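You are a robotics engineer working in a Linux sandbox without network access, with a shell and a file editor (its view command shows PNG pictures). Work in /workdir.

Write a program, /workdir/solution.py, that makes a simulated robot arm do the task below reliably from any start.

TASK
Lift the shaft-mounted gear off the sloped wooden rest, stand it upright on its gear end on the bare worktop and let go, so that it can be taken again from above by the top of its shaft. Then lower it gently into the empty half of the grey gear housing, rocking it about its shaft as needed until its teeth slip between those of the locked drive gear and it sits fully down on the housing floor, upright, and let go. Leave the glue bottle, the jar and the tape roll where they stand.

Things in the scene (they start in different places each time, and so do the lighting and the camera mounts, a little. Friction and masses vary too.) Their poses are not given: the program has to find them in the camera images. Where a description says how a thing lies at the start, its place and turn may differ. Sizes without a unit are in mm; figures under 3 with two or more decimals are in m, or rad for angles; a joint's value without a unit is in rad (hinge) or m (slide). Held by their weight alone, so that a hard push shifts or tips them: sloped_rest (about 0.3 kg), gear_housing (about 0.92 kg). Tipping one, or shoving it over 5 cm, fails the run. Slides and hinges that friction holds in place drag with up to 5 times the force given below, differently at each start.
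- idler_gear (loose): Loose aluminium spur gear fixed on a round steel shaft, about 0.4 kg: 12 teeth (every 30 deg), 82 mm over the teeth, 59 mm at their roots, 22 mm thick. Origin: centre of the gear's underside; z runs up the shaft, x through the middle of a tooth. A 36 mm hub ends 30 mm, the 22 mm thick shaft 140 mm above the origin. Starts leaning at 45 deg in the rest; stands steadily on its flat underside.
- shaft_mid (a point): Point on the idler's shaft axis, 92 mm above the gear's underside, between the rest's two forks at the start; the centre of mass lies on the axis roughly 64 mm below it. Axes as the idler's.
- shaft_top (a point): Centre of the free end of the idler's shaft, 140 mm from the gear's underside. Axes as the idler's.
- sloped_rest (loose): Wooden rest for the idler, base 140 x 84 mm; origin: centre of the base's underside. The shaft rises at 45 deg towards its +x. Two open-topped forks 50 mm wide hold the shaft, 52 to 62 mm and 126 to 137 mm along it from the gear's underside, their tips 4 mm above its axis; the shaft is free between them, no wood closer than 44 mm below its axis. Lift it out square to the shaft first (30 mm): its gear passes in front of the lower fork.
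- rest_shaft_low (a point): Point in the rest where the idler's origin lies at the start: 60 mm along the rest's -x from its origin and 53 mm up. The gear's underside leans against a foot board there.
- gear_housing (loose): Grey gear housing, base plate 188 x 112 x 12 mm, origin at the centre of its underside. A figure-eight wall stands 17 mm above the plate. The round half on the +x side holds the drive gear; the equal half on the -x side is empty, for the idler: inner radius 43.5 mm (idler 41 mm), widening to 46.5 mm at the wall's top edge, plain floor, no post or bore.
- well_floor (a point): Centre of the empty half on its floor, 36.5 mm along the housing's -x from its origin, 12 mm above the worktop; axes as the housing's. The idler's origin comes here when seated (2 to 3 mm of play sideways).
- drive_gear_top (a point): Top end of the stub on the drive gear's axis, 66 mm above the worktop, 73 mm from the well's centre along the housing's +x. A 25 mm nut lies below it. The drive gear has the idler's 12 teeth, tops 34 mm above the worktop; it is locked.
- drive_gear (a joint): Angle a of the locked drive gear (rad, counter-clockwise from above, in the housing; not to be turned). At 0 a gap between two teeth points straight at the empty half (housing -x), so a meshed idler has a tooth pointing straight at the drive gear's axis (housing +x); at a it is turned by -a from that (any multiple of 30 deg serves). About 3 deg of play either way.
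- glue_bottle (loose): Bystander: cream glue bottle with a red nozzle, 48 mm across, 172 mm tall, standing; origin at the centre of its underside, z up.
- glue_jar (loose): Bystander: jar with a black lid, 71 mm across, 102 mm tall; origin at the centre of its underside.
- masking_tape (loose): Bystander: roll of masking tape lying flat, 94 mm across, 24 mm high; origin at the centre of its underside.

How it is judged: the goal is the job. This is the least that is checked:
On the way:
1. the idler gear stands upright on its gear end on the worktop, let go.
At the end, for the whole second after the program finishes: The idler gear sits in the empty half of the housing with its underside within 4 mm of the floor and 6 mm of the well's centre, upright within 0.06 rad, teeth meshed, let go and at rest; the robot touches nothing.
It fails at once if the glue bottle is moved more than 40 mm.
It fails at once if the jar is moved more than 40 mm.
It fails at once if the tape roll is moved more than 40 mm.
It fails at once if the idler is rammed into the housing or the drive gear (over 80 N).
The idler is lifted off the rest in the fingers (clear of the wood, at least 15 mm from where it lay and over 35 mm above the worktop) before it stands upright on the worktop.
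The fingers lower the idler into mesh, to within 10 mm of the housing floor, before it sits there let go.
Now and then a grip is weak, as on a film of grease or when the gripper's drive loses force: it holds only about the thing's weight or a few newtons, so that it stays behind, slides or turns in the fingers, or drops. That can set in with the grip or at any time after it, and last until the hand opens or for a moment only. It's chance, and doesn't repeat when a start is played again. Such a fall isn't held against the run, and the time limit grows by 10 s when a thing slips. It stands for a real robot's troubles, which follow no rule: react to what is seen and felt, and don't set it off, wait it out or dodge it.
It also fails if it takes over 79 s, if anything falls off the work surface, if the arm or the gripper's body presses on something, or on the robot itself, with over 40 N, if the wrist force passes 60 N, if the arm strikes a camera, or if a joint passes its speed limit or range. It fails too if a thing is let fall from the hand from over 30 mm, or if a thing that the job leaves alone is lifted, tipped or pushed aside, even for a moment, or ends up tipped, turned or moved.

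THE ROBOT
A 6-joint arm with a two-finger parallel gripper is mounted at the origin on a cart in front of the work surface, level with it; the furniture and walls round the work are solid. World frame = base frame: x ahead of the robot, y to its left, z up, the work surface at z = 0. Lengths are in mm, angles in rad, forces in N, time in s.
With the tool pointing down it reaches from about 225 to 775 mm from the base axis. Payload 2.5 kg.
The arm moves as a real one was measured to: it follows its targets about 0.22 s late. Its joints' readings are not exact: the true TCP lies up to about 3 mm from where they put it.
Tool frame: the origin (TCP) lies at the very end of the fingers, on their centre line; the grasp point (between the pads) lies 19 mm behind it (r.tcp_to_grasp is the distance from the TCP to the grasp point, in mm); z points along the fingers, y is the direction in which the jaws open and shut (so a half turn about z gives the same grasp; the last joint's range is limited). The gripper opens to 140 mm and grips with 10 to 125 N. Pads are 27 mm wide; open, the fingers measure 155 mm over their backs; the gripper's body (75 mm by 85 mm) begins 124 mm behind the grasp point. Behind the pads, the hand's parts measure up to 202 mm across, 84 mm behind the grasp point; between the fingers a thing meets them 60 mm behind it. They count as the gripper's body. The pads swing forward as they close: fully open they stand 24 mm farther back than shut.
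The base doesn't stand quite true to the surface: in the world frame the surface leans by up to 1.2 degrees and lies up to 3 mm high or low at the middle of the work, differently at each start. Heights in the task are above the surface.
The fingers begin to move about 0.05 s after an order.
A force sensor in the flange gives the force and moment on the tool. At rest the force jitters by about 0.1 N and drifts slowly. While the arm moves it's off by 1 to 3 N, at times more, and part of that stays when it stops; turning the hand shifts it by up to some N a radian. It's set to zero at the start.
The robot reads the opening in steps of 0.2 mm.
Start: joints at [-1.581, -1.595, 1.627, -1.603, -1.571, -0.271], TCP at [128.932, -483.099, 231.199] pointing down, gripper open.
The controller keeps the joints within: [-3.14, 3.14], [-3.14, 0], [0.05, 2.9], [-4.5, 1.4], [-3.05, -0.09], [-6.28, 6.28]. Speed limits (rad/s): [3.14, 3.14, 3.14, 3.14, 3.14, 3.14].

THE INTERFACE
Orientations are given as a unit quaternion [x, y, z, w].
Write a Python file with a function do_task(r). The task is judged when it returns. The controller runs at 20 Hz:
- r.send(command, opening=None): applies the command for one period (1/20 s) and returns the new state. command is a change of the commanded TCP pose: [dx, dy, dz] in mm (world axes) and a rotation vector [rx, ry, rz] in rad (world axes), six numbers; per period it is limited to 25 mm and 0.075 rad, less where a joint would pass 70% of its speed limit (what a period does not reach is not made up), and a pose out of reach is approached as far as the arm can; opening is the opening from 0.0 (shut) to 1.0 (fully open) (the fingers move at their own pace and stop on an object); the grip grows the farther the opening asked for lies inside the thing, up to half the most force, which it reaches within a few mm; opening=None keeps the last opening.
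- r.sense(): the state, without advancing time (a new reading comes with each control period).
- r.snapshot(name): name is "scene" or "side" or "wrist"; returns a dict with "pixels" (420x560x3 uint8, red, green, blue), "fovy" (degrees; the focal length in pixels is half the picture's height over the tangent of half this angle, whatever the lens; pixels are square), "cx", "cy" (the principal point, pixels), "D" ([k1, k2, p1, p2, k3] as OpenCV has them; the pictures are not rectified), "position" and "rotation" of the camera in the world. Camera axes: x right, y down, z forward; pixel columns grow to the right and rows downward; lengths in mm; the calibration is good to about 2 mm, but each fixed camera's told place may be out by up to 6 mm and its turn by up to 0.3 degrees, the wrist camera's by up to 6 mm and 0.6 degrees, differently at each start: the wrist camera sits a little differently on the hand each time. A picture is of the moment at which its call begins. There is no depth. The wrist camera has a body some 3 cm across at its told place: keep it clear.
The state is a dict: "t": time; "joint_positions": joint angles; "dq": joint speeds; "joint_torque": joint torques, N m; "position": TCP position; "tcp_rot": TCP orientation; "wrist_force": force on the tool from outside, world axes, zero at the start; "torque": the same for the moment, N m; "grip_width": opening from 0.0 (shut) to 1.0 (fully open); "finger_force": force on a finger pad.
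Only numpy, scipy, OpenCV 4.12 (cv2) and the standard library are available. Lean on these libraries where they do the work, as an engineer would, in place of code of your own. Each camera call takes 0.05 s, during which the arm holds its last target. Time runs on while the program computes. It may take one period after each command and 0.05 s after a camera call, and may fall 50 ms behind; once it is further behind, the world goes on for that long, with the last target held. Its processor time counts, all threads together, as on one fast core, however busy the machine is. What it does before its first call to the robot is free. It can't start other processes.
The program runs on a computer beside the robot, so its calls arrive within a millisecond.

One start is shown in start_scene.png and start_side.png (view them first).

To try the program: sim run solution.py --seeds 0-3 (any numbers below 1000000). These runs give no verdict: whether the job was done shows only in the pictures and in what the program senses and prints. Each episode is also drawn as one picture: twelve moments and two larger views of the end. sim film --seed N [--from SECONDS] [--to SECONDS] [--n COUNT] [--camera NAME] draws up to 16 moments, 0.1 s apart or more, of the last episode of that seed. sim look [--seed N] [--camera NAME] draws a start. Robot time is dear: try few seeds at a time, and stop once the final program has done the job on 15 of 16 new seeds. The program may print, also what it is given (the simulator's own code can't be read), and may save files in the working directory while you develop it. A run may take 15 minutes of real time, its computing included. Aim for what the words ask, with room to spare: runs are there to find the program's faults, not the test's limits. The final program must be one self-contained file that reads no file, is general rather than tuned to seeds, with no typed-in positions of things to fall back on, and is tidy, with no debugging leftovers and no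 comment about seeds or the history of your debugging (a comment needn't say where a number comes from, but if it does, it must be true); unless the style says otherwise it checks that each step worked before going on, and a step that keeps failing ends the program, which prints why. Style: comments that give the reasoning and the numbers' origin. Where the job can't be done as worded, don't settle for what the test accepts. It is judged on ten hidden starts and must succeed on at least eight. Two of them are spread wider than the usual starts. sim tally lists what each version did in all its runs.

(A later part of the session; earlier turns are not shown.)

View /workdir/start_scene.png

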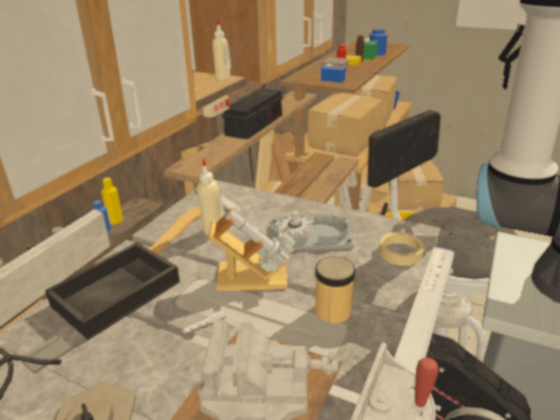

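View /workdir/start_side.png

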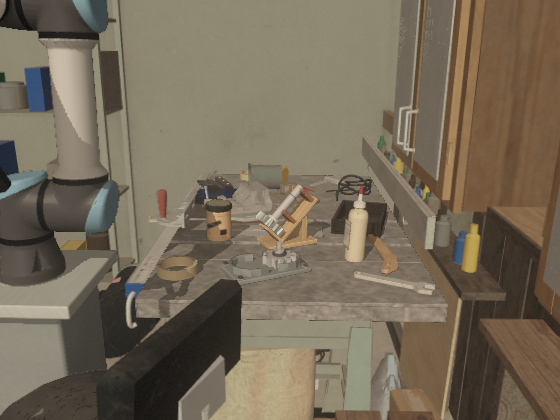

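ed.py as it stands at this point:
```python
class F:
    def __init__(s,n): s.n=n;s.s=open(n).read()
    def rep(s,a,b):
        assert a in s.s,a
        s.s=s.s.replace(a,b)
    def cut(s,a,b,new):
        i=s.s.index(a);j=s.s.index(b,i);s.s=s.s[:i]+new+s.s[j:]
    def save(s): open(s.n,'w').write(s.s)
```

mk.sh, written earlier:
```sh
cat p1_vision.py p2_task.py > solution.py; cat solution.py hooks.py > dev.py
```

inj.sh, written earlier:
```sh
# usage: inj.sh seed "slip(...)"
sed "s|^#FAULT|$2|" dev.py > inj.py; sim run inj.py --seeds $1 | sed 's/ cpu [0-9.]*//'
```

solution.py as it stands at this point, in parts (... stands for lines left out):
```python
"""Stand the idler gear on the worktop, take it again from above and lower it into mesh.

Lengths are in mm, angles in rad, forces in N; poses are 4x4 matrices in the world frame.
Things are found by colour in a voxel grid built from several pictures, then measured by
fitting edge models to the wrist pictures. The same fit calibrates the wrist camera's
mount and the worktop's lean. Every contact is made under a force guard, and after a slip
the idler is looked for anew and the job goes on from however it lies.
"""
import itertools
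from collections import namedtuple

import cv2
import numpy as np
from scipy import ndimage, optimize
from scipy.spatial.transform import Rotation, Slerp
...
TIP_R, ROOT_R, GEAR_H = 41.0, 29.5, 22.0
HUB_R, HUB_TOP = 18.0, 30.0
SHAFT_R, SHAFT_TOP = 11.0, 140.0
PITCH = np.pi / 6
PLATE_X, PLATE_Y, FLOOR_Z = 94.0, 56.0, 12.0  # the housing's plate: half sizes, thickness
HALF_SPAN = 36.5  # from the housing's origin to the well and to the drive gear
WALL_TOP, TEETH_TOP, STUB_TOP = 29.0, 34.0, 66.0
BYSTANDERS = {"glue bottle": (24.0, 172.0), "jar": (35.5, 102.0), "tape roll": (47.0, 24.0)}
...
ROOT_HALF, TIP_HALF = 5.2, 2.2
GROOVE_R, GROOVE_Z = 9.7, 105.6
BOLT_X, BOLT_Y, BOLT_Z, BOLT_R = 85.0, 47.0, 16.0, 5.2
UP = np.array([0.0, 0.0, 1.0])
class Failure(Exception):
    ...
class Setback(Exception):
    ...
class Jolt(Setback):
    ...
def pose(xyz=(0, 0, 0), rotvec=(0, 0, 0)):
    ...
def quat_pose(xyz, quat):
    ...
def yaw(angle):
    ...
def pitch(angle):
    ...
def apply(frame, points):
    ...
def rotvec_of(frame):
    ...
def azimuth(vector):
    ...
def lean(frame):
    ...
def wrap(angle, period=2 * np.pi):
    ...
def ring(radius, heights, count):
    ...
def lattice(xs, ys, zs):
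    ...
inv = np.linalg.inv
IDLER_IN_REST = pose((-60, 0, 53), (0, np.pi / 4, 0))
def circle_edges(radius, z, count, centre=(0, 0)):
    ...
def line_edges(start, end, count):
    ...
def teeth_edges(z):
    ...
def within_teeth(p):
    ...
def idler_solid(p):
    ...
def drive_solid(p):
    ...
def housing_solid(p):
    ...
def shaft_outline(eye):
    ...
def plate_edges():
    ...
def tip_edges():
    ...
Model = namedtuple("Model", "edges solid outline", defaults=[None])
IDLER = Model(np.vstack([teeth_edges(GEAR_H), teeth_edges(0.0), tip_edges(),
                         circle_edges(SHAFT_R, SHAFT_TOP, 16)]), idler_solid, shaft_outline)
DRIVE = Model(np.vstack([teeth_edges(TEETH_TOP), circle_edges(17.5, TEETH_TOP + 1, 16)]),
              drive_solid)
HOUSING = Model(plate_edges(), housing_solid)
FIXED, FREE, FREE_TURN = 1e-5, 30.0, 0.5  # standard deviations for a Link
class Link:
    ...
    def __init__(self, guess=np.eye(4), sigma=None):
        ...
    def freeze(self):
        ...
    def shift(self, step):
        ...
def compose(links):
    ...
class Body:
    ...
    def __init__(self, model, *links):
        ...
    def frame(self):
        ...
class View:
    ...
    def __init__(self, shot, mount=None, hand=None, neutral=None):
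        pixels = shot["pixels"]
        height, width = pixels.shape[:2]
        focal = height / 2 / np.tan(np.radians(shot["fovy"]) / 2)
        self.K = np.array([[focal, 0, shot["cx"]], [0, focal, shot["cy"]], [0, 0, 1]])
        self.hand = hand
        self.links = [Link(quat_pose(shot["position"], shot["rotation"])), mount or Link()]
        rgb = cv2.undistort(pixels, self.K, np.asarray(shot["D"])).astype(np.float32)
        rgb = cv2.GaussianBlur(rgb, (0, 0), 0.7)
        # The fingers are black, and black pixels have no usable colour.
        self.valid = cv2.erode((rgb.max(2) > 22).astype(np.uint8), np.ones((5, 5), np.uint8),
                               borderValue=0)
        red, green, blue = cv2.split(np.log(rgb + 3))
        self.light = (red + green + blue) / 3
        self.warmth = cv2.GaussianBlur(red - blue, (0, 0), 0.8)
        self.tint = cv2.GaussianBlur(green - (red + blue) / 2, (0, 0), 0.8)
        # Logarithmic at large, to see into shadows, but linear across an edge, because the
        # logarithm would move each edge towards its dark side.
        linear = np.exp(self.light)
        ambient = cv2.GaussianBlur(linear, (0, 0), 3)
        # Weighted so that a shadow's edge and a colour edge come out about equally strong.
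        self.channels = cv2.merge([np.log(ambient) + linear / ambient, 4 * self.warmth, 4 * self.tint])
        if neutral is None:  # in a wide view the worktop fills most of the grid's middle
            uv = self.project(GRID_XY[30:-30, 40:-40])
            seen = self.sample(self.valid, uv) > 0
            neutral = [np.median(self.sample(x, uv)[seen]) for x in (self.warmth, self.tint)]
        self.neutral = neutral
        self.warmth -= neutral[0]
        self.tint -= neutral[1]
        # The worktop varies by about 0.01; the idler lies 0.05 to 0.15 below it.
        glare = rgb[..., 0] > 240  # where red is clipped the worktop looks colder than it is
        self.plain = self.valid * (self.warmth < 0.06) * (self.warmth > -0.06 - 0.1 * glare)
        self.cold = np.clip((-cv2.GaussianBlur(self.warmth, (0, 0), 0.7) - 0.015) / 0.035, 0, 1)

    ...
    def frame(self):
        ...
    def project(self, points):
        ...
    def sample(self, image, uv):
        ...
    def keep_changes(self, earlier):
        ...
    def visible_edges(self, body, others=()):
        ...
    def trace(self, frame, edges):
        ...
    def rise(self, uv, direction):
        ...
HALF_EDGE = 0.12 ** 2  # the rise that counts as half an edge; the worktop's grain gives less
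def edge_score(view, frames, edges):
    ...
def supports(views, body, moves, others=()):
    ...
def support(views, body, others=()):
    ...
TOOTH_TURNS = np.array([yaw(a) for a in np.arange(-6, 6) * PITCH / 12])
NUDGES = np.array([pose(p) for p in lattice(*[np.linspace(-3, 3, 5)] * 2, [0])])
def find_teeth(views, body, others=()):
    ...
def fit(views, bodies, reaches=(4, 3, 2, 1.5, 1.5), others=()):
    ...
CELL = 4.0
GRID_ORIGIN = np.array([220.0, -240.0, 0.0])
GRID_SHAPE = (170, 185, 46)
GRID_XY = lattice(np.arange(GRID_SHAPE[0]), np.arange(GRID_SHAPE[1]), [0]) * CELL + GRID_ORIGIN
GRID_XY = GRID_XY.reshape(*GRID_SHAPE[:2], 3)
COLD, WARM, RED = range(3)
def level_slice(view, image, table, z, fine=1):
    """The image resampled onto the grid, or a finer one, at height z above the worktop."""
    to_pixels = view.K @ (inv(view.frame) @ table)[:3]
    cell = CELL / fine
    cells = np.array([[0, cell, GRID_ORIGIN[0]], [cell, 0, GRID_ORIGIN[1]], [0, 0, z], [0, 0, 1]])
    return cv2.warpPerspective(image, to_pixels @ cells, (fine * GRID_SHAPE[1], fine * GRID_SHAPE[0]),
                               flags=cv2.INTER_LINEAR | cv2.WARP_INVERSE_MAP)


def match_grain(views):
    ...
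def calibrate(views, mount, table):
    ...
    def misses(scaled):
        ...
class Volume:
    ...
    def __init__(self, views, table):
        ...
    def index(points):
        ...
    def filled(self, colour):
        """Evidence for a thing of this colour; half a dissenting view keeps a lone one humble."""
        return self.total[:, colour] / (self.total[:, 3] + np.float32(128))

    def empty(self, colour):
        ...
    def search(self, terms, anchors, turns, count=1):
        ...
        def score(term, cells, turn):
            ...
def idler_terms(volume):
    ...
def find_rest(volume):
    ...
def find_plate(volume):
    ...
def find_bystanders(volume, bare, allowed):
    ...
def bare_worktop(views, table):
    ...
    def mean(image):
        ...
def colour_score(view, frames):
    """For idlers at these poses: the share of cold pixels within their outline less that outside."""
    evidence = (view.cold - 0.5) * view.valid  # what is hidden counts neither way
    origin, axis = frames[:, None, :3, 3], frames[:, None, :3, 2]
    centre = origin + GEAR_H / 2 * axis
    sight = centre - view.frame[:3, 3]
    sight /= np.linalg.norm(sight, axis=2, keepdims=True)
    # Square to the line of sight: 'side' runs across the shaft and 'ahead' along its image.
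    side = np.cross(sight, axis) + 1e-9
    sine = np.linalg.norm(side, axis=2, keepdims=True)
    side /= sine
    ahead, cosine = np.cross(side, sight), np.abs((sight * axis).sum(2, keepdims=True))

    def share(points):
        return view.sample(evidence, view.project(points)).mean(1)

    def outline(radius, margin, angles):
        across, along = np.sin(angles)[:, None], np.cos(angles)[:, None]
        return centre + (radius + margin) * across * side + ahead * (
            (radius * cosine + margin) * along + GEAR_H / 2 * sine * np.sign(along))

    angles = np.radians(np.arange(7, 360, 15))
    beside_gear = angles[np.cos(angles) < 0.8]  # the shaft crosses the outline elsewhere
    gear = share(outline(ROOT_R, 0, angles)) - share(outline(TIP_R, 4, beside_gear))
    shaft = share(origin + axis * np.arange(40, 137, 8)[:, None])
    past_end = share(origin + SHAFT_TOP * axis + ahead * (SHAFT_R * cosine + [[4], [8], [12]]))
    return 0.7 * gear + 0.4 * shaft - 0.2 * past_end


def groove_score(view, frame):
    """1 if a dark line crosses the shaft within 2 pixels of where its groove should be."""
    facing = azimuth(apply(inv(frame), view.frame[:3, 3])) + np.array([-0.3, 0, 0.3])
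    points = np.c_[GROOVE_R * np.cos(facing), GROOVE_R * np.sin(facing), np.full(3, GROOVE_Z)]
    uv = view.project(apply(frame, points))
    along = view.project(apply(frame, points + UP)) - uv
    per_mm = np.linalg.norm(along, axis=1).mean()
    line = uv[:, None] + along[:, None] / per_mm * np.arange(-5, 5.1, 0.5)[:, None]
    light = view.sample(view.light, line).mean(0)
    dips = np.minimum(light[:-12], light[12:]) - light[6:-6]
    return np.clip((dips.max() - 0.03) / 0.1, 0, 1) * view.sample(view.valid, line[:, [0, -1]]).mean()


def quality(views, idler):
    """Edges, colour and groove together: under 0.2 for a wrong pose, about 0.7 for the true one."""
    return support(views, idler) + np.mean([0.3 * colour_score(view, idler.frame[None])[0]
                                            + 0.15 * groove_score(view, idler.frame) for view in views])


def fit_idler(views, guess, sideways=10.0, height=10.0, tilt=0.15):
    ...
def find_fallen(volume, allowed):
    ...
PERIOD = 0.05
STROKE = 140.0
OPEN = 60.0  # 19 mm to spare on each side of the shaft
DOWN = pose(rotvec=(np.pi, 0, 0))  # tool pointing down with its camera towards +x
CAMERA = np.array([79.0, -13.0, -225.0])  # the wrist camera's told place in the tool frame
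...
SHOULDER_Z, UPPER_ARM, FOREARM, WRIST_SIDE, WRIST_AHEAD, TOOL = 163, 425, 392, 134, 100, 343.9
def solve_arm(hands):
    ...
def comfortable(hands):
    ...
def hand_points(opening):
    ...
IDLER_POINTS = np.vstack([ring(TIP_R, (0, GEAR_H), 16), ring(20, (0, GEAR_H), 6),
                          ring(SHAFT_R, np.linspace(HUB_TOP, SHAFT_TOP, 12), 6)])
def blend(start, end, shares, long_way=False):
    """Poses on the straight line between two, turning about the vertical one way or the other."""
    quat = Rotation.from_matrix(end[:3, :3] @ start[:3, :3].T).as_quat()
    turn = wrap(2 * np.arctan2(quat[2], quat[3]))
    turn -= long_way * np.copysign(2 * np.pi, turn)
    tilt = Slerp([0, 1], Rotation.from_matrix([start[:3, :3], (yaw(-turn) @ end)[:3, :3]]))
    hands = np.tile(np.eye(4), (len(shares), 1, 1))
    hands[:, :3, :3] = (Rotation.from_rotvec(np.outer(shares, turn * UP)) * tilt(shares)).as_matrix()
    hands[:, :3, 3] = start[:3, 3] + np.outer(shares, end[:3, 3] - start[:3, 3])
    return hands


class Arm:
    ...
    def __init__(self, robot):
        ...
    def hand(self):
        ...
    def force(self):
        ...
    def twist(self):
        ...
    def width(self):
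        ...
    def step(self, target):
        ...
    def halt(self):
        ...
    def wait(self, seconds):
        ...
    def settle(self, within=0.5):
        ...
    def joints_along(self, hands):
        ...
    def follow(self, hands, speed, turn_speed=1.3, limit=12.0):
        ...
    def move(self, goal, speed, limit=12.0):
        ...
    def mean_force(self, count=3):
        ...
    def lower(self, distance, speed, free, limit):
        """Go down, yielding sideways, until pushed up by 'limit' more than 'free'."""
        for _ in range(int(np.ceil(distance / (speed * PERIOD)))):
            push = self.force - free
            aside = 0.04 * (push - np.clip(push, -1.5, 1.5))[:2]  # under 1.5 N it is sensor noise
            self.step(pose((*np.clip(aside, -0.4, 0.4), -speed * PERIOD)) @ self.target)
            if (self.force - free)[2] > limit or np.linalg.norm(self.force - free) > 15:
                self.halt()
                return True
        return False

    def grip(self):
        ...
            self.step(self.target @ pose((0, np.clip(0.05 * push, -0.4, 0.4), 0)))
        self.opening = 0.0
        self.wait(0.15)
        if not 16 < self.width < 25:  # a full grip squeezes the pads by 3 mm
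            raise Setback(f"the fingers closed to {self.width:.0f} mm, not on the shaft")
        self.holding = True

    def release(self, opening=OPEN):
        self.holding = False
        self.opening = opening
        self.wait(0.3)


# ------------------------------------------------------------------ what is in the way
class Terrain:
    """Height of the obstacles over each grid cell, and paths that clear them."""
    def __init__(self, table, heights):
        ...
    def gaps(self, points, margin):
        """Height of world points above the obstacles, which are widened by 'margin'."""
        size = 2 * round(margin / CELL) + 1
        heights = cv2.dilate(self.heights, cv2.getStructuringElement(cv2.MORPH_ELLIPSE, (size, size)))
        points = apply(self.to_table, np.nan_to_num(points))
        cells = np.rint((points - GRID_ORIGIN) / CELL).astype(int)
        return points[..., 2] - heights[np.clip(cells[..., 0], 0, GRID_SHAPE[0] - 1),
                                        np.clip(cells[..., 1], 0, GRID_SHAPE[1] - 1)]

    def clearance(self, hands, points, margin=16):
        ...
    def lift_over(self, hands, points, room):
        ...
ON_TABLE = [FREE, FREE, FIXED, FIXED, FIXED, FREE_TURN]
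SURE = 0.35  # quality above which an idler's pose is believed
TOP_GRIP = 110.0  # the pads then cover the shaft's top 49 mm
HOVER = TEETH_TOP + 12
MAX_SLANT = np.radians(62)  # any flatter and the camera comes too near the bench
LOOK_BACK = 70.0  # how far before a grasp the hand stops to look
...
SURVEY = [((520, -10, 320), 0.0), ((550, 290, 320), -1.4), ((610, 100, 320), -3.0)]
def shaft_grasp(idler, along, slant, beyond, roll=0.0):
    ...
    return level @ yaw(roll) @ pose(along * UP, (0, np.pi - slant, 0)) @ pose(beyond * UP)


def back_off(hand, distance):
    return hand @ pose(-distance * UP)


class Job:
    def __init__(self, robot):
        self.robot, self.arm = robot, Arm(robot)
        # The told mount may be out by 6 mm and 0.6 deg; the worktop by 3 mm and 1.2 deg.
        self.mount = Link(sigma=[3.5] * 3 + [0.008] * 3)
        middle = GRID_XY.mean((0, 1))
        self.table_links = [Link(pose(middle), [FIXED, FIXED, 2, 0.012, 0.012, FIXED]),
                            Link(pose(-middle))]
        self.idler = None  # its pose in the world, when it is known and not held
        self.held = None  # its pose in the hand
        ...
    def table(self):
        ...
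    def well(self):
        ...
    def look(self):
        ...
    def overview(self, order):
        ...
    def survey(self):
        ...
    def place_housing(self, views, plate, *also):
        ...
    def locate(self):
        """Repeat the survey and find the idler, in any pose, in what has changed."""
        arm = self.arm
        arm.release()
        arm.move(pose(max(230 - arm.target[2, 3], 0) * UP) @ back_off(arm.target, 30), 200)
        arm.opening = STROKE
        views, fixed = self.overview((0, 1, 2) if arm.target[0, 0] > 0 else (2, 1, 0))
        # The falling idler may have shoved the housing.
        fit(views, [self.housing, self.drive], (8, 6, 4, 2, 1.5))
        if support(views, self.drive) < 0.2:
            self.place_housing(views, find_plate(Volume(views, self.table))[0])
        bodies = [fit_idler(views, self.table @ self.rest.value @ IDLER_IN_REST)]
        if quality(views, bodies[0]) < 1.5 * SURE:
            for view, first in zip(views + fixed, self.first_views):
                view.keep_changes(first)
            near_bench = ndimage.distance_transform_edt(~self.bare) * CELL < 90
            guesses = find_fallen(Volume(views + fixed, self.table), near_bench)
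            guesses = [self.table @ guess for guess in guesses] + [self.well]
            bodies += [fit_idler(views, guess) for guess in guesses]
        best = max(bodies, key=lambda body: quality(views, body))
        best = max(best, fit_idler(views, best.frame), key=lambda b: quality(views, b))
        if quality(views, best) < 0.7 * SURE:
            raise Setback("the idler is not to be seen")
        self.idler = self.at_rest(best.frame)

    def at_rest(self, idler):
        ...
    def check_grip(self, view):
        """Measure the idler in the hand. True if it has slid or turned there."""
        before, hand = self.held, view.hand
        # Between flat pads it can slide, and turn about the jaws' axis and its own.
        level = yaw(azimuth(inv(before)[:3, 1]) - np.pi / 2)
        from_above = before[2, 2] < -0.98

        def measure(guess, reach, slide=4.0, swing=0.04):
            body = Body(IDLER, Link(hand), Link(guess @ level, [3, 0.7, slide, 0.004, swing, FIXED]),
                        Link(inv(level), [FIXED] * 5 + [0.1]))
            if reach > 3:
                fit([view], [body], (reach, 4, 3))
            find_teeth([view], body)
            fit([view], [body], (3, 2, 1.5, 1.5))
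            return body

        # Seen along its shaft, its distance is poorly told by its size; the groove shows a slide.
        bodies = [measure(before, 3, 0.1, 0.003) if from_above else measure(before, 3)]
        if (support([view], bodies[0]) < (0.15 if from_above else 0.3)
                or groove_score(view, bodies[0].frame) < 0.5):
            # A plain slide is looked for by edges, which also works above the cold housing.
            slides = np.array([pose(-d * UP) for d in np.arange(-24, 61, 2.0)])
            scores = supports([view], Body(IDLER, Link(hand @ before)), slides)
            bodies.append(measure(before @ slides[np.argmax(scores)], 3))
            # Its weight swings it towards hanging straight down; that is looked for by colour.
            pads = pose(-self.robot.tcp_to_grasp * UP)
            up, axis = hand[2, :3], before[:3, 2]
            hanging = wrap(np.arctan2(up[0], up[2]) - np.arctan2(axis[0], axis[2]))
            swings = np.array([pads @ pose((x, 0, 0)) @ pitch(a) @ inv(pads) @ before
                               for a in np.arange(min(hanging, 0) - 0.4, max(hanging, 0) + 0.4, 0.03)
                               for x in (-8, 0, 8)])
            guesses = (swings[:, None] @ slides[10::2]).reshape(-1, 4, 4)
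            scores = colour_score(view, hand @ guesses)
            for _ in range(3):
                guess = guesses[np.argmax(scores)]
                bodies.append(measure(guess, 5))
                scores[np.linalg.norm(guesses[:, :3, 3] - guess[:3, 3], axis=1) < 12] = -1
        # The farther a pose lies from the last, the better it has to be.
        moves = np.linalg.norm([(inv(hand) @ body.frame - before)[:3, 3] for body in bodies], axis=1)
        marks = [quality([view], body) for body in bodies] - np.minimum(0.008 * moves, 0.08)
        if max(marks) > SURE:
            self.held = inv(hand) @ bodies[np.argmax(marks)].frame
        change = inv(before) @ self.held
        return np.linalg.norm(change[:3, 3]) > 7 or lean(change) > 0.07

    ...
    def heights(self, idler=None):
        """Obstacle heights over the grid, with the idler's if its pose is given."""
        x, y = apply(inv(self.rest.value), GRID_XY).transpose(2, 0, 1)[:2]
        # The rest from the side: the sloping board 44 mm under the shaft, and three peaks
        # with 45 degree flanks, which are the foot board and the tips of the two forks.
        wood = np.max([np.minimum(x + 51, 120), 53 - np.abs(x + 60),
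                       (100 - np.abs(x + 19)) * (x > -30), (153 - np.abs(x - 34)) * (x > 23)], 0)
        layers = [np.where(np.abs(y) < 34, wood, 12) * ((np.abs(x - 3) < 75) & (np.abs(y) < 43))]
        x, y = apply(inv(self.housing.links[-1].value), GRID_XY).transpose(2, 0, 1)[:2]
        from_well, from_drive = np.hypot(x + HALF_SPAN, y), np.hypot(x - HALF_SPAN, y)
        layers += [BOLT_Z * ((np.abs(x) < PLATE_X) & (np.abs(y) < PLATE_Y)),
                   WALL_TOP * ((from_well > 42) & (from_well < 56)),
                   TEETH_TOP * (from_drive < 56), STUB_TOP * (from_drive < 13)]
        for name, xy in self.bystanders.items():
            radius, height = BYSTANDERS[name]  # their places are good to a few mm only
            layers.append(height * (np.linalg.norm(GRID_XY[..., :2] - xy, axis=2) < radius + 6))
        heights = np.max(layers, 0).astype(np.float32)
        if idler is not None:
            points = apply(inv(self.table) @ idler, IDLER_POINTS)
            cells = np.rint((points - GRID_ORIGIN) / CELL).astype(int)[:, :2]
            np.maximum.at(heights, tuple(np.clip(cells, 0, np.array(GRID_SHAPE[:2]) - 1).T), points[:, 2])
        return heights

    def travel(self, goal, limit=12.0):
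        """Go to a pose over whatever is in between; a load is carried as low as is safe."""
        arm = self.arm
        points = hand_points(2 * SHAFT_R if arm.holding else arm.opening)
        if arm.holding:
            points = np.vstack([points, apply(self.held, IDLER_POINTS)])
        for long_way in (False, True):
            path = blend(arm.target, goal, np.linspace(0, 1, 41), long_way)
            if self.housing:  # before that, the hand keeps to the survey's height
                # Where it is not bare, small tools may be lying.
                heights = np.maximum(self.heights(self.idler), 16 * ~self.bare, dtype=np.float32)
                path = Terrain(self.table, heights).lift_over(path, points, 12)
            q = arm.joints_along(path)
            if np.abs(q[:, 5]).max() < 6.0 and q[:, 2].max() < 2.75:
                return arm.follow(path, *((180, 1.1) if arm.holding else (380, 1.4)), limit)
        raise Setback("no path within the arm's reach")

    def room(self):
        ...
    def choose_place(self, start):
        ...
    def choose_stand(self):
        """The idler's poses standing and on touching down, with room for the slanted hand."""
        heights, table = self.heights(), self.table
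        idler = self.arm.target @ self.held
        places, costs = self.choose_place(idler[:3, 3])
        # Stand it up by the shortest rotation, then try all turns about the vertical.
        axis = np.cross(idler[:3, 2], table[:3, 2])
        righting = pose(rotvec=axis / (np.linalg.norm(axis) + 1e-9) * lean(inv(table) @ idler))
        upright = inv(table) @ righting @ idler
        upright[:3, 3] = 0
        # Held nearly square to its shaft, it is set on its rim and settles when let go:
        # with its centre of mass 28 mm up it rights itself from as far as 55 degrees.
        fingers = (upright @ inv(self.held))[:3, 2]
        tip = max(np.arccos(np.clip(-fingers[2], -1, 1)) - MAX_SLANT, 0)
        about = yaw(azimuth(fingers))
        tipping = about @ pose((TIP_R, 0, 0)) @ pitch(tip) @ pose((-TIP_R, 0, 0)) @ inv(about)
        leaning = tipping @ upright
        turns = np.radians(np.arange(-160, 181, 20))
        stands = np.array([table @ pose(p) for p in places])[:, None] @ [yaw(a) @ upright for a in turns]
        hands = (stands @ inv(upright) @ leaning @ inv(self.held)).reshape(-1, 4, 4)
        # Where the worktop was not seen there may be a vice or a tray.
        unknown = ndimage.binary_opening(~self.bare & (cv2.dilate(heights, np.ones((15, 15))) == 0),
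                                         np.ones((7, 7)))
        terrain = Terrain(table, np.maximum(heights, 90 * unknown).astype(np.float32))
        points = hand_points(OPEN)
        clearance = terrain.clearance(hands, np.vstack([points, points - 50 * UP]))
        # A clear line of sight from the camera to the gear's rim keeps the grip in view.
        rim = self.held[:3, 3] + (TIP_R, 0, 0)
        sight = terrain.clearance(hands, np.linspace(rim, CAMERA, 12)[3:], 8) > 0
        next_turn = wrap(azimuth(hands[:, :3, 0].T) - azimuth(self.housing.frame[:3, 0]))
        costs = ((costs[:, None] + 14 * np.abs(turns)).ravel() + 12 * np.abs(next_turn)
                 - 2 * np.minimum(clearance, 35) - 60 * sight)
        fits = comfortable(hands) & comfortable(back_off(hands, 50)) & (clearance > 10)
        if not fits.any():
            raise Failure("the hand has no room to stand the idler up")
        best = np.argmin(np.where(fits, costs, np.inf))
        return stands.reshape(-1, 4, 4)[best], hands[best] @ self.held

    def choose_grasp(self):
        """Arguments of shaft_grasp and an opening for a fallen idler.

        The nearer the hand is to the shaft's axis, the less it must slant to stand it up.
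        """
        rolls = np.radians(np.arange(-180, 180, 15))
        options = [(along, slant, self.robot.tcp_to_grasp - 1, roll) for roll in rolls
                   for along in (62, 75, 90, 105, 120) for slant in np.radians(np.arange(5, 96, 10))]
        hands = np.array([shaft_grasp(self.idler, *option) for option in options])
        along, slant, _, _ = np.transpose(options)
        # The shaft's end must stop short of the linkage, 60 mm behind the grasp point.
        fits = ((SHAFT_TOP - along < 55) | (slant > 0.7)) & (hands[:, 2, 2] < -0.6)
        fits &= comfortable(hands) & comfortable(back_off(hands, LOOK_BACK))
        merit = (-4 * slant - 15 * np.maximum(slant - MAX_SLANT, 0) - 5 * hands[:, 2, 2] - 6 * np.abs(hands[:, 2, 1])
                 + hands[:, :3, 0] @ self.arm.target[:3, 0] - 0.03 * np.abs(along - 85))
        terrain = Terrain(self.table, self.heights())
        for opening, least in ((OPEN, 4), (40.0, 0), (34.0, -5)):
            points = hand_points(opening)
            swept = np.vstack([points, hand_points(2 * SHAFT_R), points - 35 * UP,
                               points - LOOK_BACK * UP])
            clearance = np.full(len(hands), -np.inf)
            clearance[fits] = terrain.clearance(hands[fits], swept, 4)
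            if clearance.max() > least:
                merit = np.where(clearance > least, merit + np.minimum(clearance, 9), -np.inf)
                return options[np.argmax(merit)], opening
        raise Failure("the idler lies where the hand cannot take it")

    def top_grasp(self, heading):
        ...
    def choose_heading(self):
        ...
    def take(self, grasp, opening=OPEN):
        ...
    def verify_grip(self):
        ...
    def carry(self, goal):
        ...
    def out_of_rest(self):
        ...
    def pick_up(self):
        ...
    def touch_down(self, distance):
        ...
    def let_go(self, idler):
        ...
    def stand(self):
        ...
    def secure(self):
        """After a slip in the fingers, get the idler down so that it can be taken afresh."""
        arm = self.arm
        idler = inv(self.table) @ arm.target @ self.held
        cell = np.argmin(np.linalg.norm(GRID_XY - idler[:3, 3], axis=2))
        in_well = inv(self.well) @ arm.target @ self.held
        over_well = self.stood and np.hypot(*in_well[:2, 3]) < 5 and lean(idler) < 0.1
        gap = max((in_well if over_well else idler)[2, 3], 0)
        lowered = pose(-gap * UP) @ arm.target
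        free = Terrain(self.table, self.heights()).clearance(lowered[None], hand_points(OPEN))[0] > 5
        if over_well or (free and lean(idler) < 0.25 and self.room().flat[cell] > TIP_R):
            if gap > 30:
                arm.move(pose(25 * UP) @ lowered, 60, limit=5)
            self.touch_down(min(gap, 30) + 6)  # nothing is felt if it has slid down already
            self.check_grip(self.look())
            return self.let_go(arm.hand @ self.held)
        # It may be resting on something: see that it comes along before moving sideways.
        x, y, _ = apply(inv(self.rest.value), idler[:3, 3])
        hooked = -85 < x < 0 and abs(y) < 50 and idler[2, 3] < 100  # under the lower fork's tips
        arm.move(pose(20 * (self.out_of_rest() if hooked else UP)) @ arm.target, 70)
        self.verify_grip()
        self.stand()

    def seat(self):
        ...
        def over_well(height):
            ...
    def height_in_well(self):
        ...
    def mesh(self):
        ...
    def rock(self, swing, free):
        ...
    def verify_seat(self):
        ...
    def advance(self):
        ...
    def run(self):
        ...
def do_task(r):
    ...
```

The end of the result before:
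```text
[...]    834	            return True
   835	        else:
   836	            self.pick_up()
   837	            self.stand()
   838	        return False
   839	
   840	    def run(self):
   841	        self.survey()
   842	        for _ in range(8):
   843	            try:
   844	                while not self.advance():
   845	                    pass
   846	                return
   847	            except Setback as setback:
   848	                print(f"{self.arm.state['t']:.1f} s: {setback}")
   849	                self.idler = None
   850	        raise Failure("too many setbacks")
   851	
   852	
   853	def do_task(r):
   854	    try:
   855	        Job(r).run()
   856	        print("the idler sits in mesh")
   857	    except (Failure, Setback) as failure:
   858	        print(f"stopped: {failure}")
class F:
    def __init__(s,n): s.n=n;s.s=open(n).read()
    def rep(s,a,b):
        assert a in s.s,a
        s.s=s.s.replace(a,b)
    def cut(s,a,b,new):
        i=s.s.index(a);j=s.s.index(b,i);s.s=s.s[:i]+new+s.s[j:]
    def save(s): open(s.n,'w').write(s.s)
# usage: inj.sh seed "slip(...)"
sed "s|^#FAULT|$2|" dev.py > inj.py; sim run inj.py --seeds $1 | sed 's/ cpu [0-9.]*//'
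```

```bash
cd /workdir && sed -n 313,356p p1_vision.py; awk 'length>100{print FILENAME": "FNR": "length}' p1_vision.py p2_task.py; cat hooks.py; sim tally
```

```text
        return (change ** 2).sum(2) * self.sample(self.valid, uv)


HALF_EDGE = 0.12 ** 2  # the rise that counts as half an edge; the worktop's grain gives less


def edge_score(view, frames, edges):
    """For each pose, the share of the edges borne out; clutter and hidden edges give about 0."""
    _, uv, normal = view.trace(frames, edges)
    across, along = view.rise(uv, normal), view.rise(uv, normal[..., ::-1] * (1, -1))
    return ((across - along) / (across + along + HALF_EDGE)).mean(1)


def supports(views, body, moves, others=()):
    """Edge scores over the views, for the body shifted by each of the moves."""
    frames = body.frame @ np.array(moves)
    return np.mean([edge_score(v, frames, v.visible_edges(body, others)) for v in views], 0)


def support(views, body, others=()):
    return supports(views, body, [np.eye(4)], others)[0]


TOOTH_TURNS = np.array([yaw(a) for a in np.arange(-6, 6) * PITCH / 12])
NUDGES = np.array([pose(p) for p in lattice(*[np.linspace(-3, 3, 5)] * 2, [0])])


def find_teeth(views, body, others=()):
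    """Turn a gear until its teeth lie on those in the pictures; its centre may be 3 mm off."""
    moves = (NUDGES[:, None] @ TOOTH_TURNS).reshape(-1, 4, 4)
    scores = sum(supports([v], body, moves, others).reshape(len(NUDGES), -1).max(0) for v in views)
    link = body.links[-1]
    link.guess = link.value = link.value @ TOOTH_TURNS[np.argmax(scores)]
    link.offset = np.zeros(6)


def fit(views, bodies, reaches=(4, 3, 2, 1.5, 1.5), others=()):
    """Move all uncertain links so that the models' edges fall on the pictures' edges.

    Gauss-Newton with the edges matched anew in each round, within 'reach' pixels.
    """
    links = [k for owner in [*views, *bodies] for k in owner.links if k.sigma is not None]
    links = list(dict.fromkeys(links))
    slot = {link: slice(6 * i, 6 * i + 6) for i, link in enumerate(links)}
p1_vision.py: 254: 103
p1_vision.py: 412: 102
p2_task.py: 4: 101
p2_task.py: 42: 102
p2_task.py: 48: 104
p2_task.py: 138: 101
p2_task.py: 279: 102
p2_task.py: 454: 101
p2_task.py: 475: 101
p2_task.py: 484: 101
p2_task.py: 512: 106
p2_task.py: 580: 105
p2_task.py: 607: 101
p2_task.py: 613: 117
p2_task.py: 738: 101

# ---------------- development only
import pickle as _pk, time as _tm, traceback as _tb
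np.set_printoptions(precision=2,suppress=True,linewidth=170)
class _Rec:
    def __init__(s,r): s.r=r;s.log=[];s.tcp_to_grasp=r.tcp_to_grasp;s.fault=None;s.ev=[]
    def sense(s): x=s.r.sense();s.log.append(('sense',None,x));return x
    def snapshot(s,n): x=s.r.snapshot(n);s.log.append(('snap',n,x));return x
    def send(s,c,o=None):
        if s.fault: o=s.fault(o)
        x=s.r.send(c,o);s.log.append(('send',(np.array(c),o),x));return x
_stage=['']
def _wrap(cls,name,after=None):
    f=getattr(cls,name)
    def g(self,*a,**k):
        arm=self.arm if cls is Job else self
        t=arm.state['t'];c=_tm.process_time();prev=_stage[0];_stage[0]=name
        if VERB>0 and name in ON: ON[name](self)
        x=f(self,*a,**k)
        if VERB>0: print(f"[{t:5.1f}-{arm.state['t']:5.1f}] {name} cpu {_tm.process_time()-c:.2f}",after(self,x,a) if after else '')
        return x
    setattr(cls,name,g)
ON={};VERB=1
def _ps(T): return f"{T[:3,3]} lean {np.degrees(lean(T)):.1f} az {np.degrees(azimuth(T[:3,2])):.0f} ph {np.degrees(wrap(azimuth(T[:3,0]),PITCH)):.1f}"
_wrap(Job,'survey',lambda j,x,a:f"mount {j.mount.offset*[1,1,1,57,57,57]} tab {np.r_[j.table_links[0].value[2,3],rotvec_of(j.table)[:2]*57]} idler {_ps(j.idler)} well {_ps(j.well)} { {k[:4]:v for k,v in j.bystanders.items()} }")
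_wrap(Job,'locate',lambda j,x,a:_ps(j.idler))
_wrap(Job,'check_grip',lambda j,x,a:f"{x} {_ps(DOWN@j.held)} q {quality([a[0]],Body(IDLER,Link(a[0].hand@j.held))):.2f}")
_fi=fit_idler
def fit_idler(v,g,**k):
    x=_fi(v,g,**k)
    if VERB: print(f"      fit {_ps(x.frame)} d {x.frame[:3,3]-g[:3,3]} q {quality(v,x):.2f} s {support(v,x):.2f}")
    return x
_wrap(Job,'choose_stand',lambda j,x,a:f"{x[0][:3,3]} tip {np.degrees(lean(x[1])):.0f} q {solve_arm(x[1]@inv(j.held))[0][0]}")
_wrap(Job,'choose_grasp',lambda j,x,a:f"{np.array(x[0])} {x[1]}")
_wrap(Job,'take',lambda j,x,a:f"{_ps(DOWN@j.held)} w {j.arm.width:.1f} ff {j.arm.state['finger_force']:.0f}")
_wrap(Arm,'lower',lambda j,x,a:f"{x} F {j.force-a[2]} z {j.hand[2,3]:.1f}")
_wrap(Job,'mesh',lambda j,x,a:f'drive {support([j._v],j.drive):.2f} '+_ps(inv(j.well)@j.arm.hand@j.held)+' well '+_ps(j.well))
_lk=Job.look
def _look(j): j._v=_lk(j);return j._v
Job.look=_look
_wrap(Job,'stand',lambda j,x,a:'')
_wrap(Job,'verify_seat');_wrap(Job,'secure');_wrap(Job,'rock',lambda j,x,a:j.height_in_well());_wrap(Job,'seat');_wrap(Job,'pick_up');_wrap(Job,'carry')
def slip(stage,nth,delay,dur,op=23.0):
    "loosen the grip `delay` s after the nth call of a stage, for dur s or until the hand opens"
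    st={'n':0,'k':0,'on':False}
    prev=ON.get(stage)
    def start(obj):
        if prev: prev(obj)
        st['n']+=1
        if st['n']!=nth: return
        def fault(o):
            if o>0.3 and st['on']: REC.fault=None;return o
            if o>0 and not st['on']: return o
            st['k']+=1;t=st['k']*.05
            if t<=delay: return o
            if not st['on']: print('   >>> injected slip');st['on']=True
            if t>delay+dur+1e-6: REC.fault=None;return o
            if REC.r.sense()['finger_force']<.01 and abs(REC.r.sense()['grip_width']*140-op)<.3 and op<22: REC.fault=None;return o
            return max(o,op/140)
        REC.fault=fault
    ON[stage]=start
def misaim(dx,dy,deg):
    "spoil the alignment once, just before the descent"
    def go(j):
        del ON['mesh'];a=j.arm;a.move(pose((dx,dy,0))@a.target@j.held@yaw(np.radians(deg))@inv(j.held),30);a.settle()
    ON['mesh']=go
#FAULT
_do=do_task
def do_task(r):
    global REC
    REC=rec=_Rec(r)
    try: _do(rec)
    except Exception: print(_tb.format_exc()[-1500:])
    if not getattr(r,'replay',0):
        name='d/run_%d.pkl'%([x for k,n,x in rec.log if n is not None and k=='snap' and n=='scene'][0]['position'][0]*1000)
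        print(name);_pk.dump(rec.log,open(name,'wb'))
versions 1-2: 2 runs
version 3, probe3.py: 6 runs, on seeds 2,5,8,11-12,14; peak wrist force 1 N, highest fall 0 mm, largest shift of a thing to be left alone 1 mm
version 4, dev.py: 1 runs, on seeds 0; peak wrist force 6 N, highest fall 32 mm, largest shift of a thing to be left alone 1 mm
version 5, dev.py: 2 runs, on seeds 0,8; peak wrist force 12 N, highest fall 4 mm, largest shift of a thing to be left alone 1 mm
version 6, dev.py: 4 runs, on seeds 5,11,14,20; peak wrist force 13 N, highest fall 0 mm, largest shift of a thing to be left alone 1 mm
version 7, inj.py: 1 runs, on seeds 21; peak wrist force 6 N, highest fall 88 mm, largest shift of a thing to be left alone 13 mm
version 8, inj.py: 1 runs, on seeds 22; peak wrist force 11 N, highest fall 17 mm, largest shift of a thing to be left alone 1 mm
version 9, inj.py: 1 runs, on seeds 21; peak wrist force 14 N, highest fall 43 mm, largest shift of a thing to be left alone 3 mm
version 10, inj.py: 1 runs, on seeds 23; peak wrist force 12 N, highest fall 0 mm, largest shift of a thing to be left alone 1 mm
version 11, inj.py: 1 runs, on seeds 24; peak wrist force 17 N, highest fall 2 mm, largest shift of a thing to be left alone 4 mm
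version 12, inj.py: 1 runs, on seeds 23; peak wrist force 14 N, highest fall 0 mm, largest shift of a thing to be left alone 1 mm
version 13, inj.py: 1 runs, on seeds 25; peak wrist force 16 N, highest fall 3 mm, largest shift of a thing to be left alone 1 mm
version 14, inj.py: 1 runs, on seeds 26; peak wrist force 8 N, highest fall 11 mm, largest shift of a thing to be left alone 1 mm
The program as it stands hasn't run.
```

```bash
cd /workdir && cp p1_vision.py p1.bak && cp p2_task.py p2.bak && cat > e99.py <<'EOF'
from ed import F
f=F('p1_vision.py')
f.rep('''Things are found by colour in a voxel grid built from several pictures, then measured by
fitting edge models to the wrist pictures. The same fit calibrates the wrist camera's
mount and the worktop's lean. Every contact is made under a force guard, and after a slip
the idler is looked for anew and the job goes on from however it lies.
''','''The wrist camera's mount and the worktop's lean are calibrated on the worktop's grain.
Things are then found by colour in a voxel grid built from several pictures, and measured
by fitting edge models to the wrist pictures. Every contact is made under a force guard.
After a slip the idler is looked for anew and the job goes on from however it lies.
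''')
f.rep('''        self.channels = cv2.merge([np.log(ambient) + linear / ambient, 4 * self.warmth, 4 * self.tint])
''','''        self.channels = cv2.merge([np.log(ambient) + linear / ambient,
                                   4 * self.warmth, 4 * self.tint])
''')
f.rep('''        # The worktop varies by about 0.01; the idler lies 0.05 to 0.15 below it.
        glare''','''        glare''')
f.rep('''        self.cold = np.clip((-cv2''','''        # The worktop's warmth varies by about 0.01; the idler's lies 0.05 to 0.15 below it.
        self.cold = np.clip((-cv2''')
f.rep('''    return cv2.warpPerspective(image, to_pixels @ cells, (fine * GRID_SHAPE[1], fine * GRID_SHAPE[0]),
''','''    size = (fine * GRID_SHAPE[1], fine * GRID_SHAPE[0])
    return cv2.warpPerspective(image, to_pixels @ cells, size,
''')
f.rep('''"""Evidence for a thing of this colour; half a dissenting view keeps a lone one humble."""''',
'''"""Mean over the views, plus half a vote against, so that one view alone counts less."""''')
f.save()
f=F('p2_task.py')
f.rep('''"""For idlers at these poses: the share of cold pixels within their outline less that outside."""''','''"""For idlers at these poses: the share of cold pixels inside the outline less outside."""''')
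f.rep('''    return np.clip((dips.max() - 0.03) / 0.1, 0, 1) * view.sample(view.valid, line[:, [0, -1]]).mean()
''','''    in_view = view.sample(view.valid, line[:, [0, -1]]).mean()
    return in_view * np.clip((dips.max() - 0.03) / 0.1, 0, 1)
''')
f.rep('''    """Edges, colour and groove together: under 0.2 for a wrong pose, about 0.7 for the true one."""
    return support(views, idler) + np.mean([0.3 * colour_score(view, idler.frame[None])[0]
                                            + 0.15 * groove_score(view, idler.frame) for view in views])
''','''    """Edges, colour and groove together: about 0.7 at the true pose, under 0.2 far from it."""
    frame = idler.frame
    return support(views, idler) + np.mean([0.3 * colour_score(view, frame[None])[0]
                                            + 0.15 * groove_score(view, frame) for view in views])
''')
f.rep('''    hands[:, :3, :3] = (Rotation.from_rotvec(np.outer(shares, turn * UP)) * tilt(shares)).as_matrix()
''','''    spin = Rotation.from_rotvec(np.outer(shares, turn * UP))
    hands[:, :3, :3] = (spin * tilt(shares)).as_matrix()
''')
f.rep('''"""Go down, yielding sideways, until pushed up by 'limit' more than 'free'."""''','''"""Go down, yielding sideways. True if stopped by a push 'limit' above the 'free' force."""''')
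f.rep('''    def release(self, opening=OPEN):
        self.holding = False
        self.opening = opening
''','''    def release(self):
        self.holding = False
        self.opening = OPEN
''')
f.rep('''        heights = cv2.dilate(self.heights, cv2.getStructuringElement(cv2.MORPH_ELLIPSE, (size, size)))
''','''        disc = cv2.getStructuringElement(cv2.MORPH_ELLIPSE, (size, size))
        heights = cv2.dilate(self.heights, disc)
''')
f.rep('''class Job:
''','''class Job:
    """What is known of the scene, and the steps that look at it, plan in it and act on it."""

''')
f.rep('''            body = Body(IDLER, Link(hand), Link(guess @ level, [3, 0.7, slide, 0.004, swing, FIXED]),
''','''            body = Body(IDLER, Link(hand),
                        Link(guess @ level, [3, 0.7, slide, 0.004, swing, FIXED]),
''')
f.rep('''            slides = np.array([pose(-d * UP) for d in np.arange(-24, 61, 2.0)])
''','''            drops = np.arange(-24, 61, 2)
            slides = np.array([pose(-d * UP) for d in drops])
''')
f.rep('''            swings = np.array([pads @ pose((x, 0, 0)) @ pitch(a) @ inv(pads) @ before
                               for a in np.arange(min(hanging, 0) - 0.4, max(hanging, 0) + 0.4, 0.03)
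                               for x in (-8, 0, 8)])
            guesses = (swings[:, None] @ slides[10::2]).reshape(-1, 4, 4)
''','''            angles = np.arange(min(hanging, 0) - 0.4, max(hanging, 0) + 0.4, 0.03)
            swings = np.array([pads @ pose((x, 0, 0)) @ pitch(a) @ inv(pads) @ before
                               for a in angles for x in (-8, 0, 8)])
            guesses = (swings[:, None] @ slides[drops >= -4][::2]).reshape(-1, 4, 4)
''')
f.rep('''        moves = np.linalg.norm([(inv(hand) @ body.frame - before)[:3, 3] for body in bodies], axis=1)
''','''        moves = np.linalg.norm([(inv(hand) @ b.frame - before)[:3, 3] for b in bodies], axis=1)
''')
f.rep("# their places are good to a few mm only","# found by colour alone, hence the margin")
f.rep('''            np.maximum.at(heights, tuple(np.clip(cells, 0, np.array(GRID_SHAPE[:2]) - 1).T), points[:, 2])
''','''            cells = np.clip(cells, 0, np.array(GRID_SHAPE[:2]) - 1)
            np.maximum.at(heights, tuple(cells.T), points[:, 2])
''')
f.rep('''        arm = self.arm
        points = hand_points(2 * SHAFT_R if''','''        arm = self.arm
        speed, turn_speed = (180, 1.1) if arm.holding else (380, 1.4)
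        points = hand_points(2 * SHAFT_R if''')
f.rep("arm.follow(path, *((180, 1.1) if arm.holding else (380, 1.4)), limit)","arm.follow(path, speed, turn_speed, limit)")
f.rep('''        stands = np.array([table @ pose(p) for p in places])[:, None] @ [yaw(a) @ upright for a in turns]
''','''        spots = np.array([table @ pose(p) for p in places])
        stands = spots[:, None] @ [yaw(a) @ upright for a in turns]
''')
f.rep('''        rolls = np.radians(np.arange(-180, 180, 15))
        options = [(along, slant, self.robot.tcp_to_grasp - 1, roll) for roll in rolls
                   for along in (62, 75, 90, 105, 120) for slant in np.radians(np.arange(5, 96, 10))]
''','''        rolls, slants = np.radians(np.arange(-180, 180, 15)), np.radians(np.arange(5, 96, 10))
        options = [(along, slant, self.robot.tcp_to_grasp - 1, roll)
                   for roll in rolls for along in (62, 75, 90, 105, 120) for slant in slants]
''')
f.rep('''        merit = (-4 * slant - 15 * np.maximum(slant - MAX_SLANT, 0) - 5 * hands[:, 2, 2] - 6 * np.abs(hands[:, 2, 1])
''','''        # Little slant, fingers down, jaws level, a short turn, and the shaft's middle are best.
        merit = (-4 * slant - 15 * np.maximum(slant - MAX_SLANT, 0)
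                 - 5 * hands[:, 2, 2] - 6 * np.abs(hands[:, 2, 1])
''')
f.rep('''        free = Terrain(self.table, self.heights()).clearance(lowered[None], hand_points(OPEN))[0] > 5
''','''        terrain = Terrain(self.table, self.heights())
        free = terrain.clearance(lowered[None], hand_points(OPEN))[0] > 5
''')
f.save()
EOF
python3 e99.py && sh mk.sh && awk 'length>100{print FILENAME": "FNR": "length}' solution.py; python3 -m pyflakes solution.py 2>&1 | head; python3 -c "import solution"; sh inj.sh 27 "slip('seat',1,0.45,1.2,22.6)"
```

```text
seed 27: ran (35.43 s, 0.73 s of it while the program computed)
  peaks (forces smoothed over 0.04 s; joint_speed as a share of its limit): {'wrist_N': 16.0, 'joint_speed': 0.59}
  printed:
    [  0.0-  5.7] survey mount [-3.49  1.   -1.64 -0.28 -0.3  -0.59] tab [ 0.19  0.69 -0.18] idler [506.51   6.5   51.61] lean 44.8 az -39 ph -6.8 well [564.12 240.13  13.56] lean 0.7 az -105 ph 9.1 {'glue': array([788., 180.]), 'jar': array([376., 328.]), 'tape': array([364., -12.])}
          fit [508.55   6.73  51.62] lean 44.6 az -39 ph -7.0 d [2.04 0.23 0.01] q 0.90 s 0.48
    [  5.7- 10.0] take [ 65.23  -0.   -46.49] lean 45.0 az -180 ph 1.8 w 19.2 ff 61
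    [ 11.0- 11.0] check_grip False [ 64.85  -0.11 -44.99] lean 45.5 az -180 ph 2.3 q 0.76
    [  5.7- 11.0] pick_up 
    [ 11.0- 11.0] choose_stand [580.    96.01  -0.13] tip 1 q [ 0.24 -1.3   2.19 -3.02 -2.17 -2.38]
    [ 13.1- 13.1] check_grip False [ 65.18  -0.01 -44.06] lean 45.8 az -180 ph 2.2 q 0.91
    [ 11.0- 13.1] carry 
    [ 13.8- 14.4] lower True F [-4.2  -0.69  9.36] z 80.0
    [ 11.0- 15.2] stand 
          fit [577.63  96.3   -0.16] lean 1.0 az -95 ph -7.4 d [-2.37  0.29 -0.03] q 1.01 s 0.63
    [ 15.2- 20.9] take [ -0.12  -0.   -91.43] lean 0.0 az 0 ph 1.2 w 19.9 ff 61
       >>> injected slip
    [ 21.9- 21.9] check_grip True [  -1.82   -0.17 -141.51] lean 0.4 az -170 ph 0.7 q 0.98
    21.9 s: the idler has moved in the fingers
    [ 22.2- 22.7] lower True F [-3.42  1.02 17.41] z 135.3
    [ 22.7- 22.7] check_grip False [  -2.57   -0.49 -141.51] lean 0.4 az -167 ph 0.7 q 0.96
    [ 21.9- 23.6] secure 
          fit [577.23  97.56  -0.13] lean 1.8 az -106 ph -8.0 d [ 1.26  0.15 -0.01] q 1.00 s 0.61
    [ 23.6- 26.6] take [ -0.18  -0.   -91.46] lean 0.0 az 0 ph 0.7 w 19.9 ff 61
    [ 27.7- 27.7] check_grip False [  0.02  -0.38 -91.46] lean 0.1 az 7 ph 0.5 q 0.90
    [ 29.3- 29.3] check_grip False [  0.04  -0.51 -91.46] lean 0.1 az 11 ph 0.7 q 0.68
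    [ 27.7- 29.3] carry 
    [ 30.1- 32.7] lower True F [-4.8  -2.55 16.09] z 104.7
    [ 32.7- 32.7] check_grip False [ -0.43  -0.76 -91.46] lean 0.2 az 24 ph 0.8 q 0.66
    [ 30.0- 32.7] mesh drive 0.65 [-0.53 -0.45 -0.28] lean 0.0 az 44 ph 0.1 well [563.15 238.73  13.54] lean 0.7 az -105 ph 8.7
    [ 23.6- 33.8] seat 
          fit [563.25 238.11  12.26] lean 0.7 az -157 ph 9.1 d [ 0.1  -0.62 -1.28] q 0.69 s 0.50
    [ 33.8- 34.1] verify_seat 
    the idler sits in mesh
    d/run_212859.pkl
seed 27 drawn, picture: /workdir/pics/film_24_27.png
1 run
```

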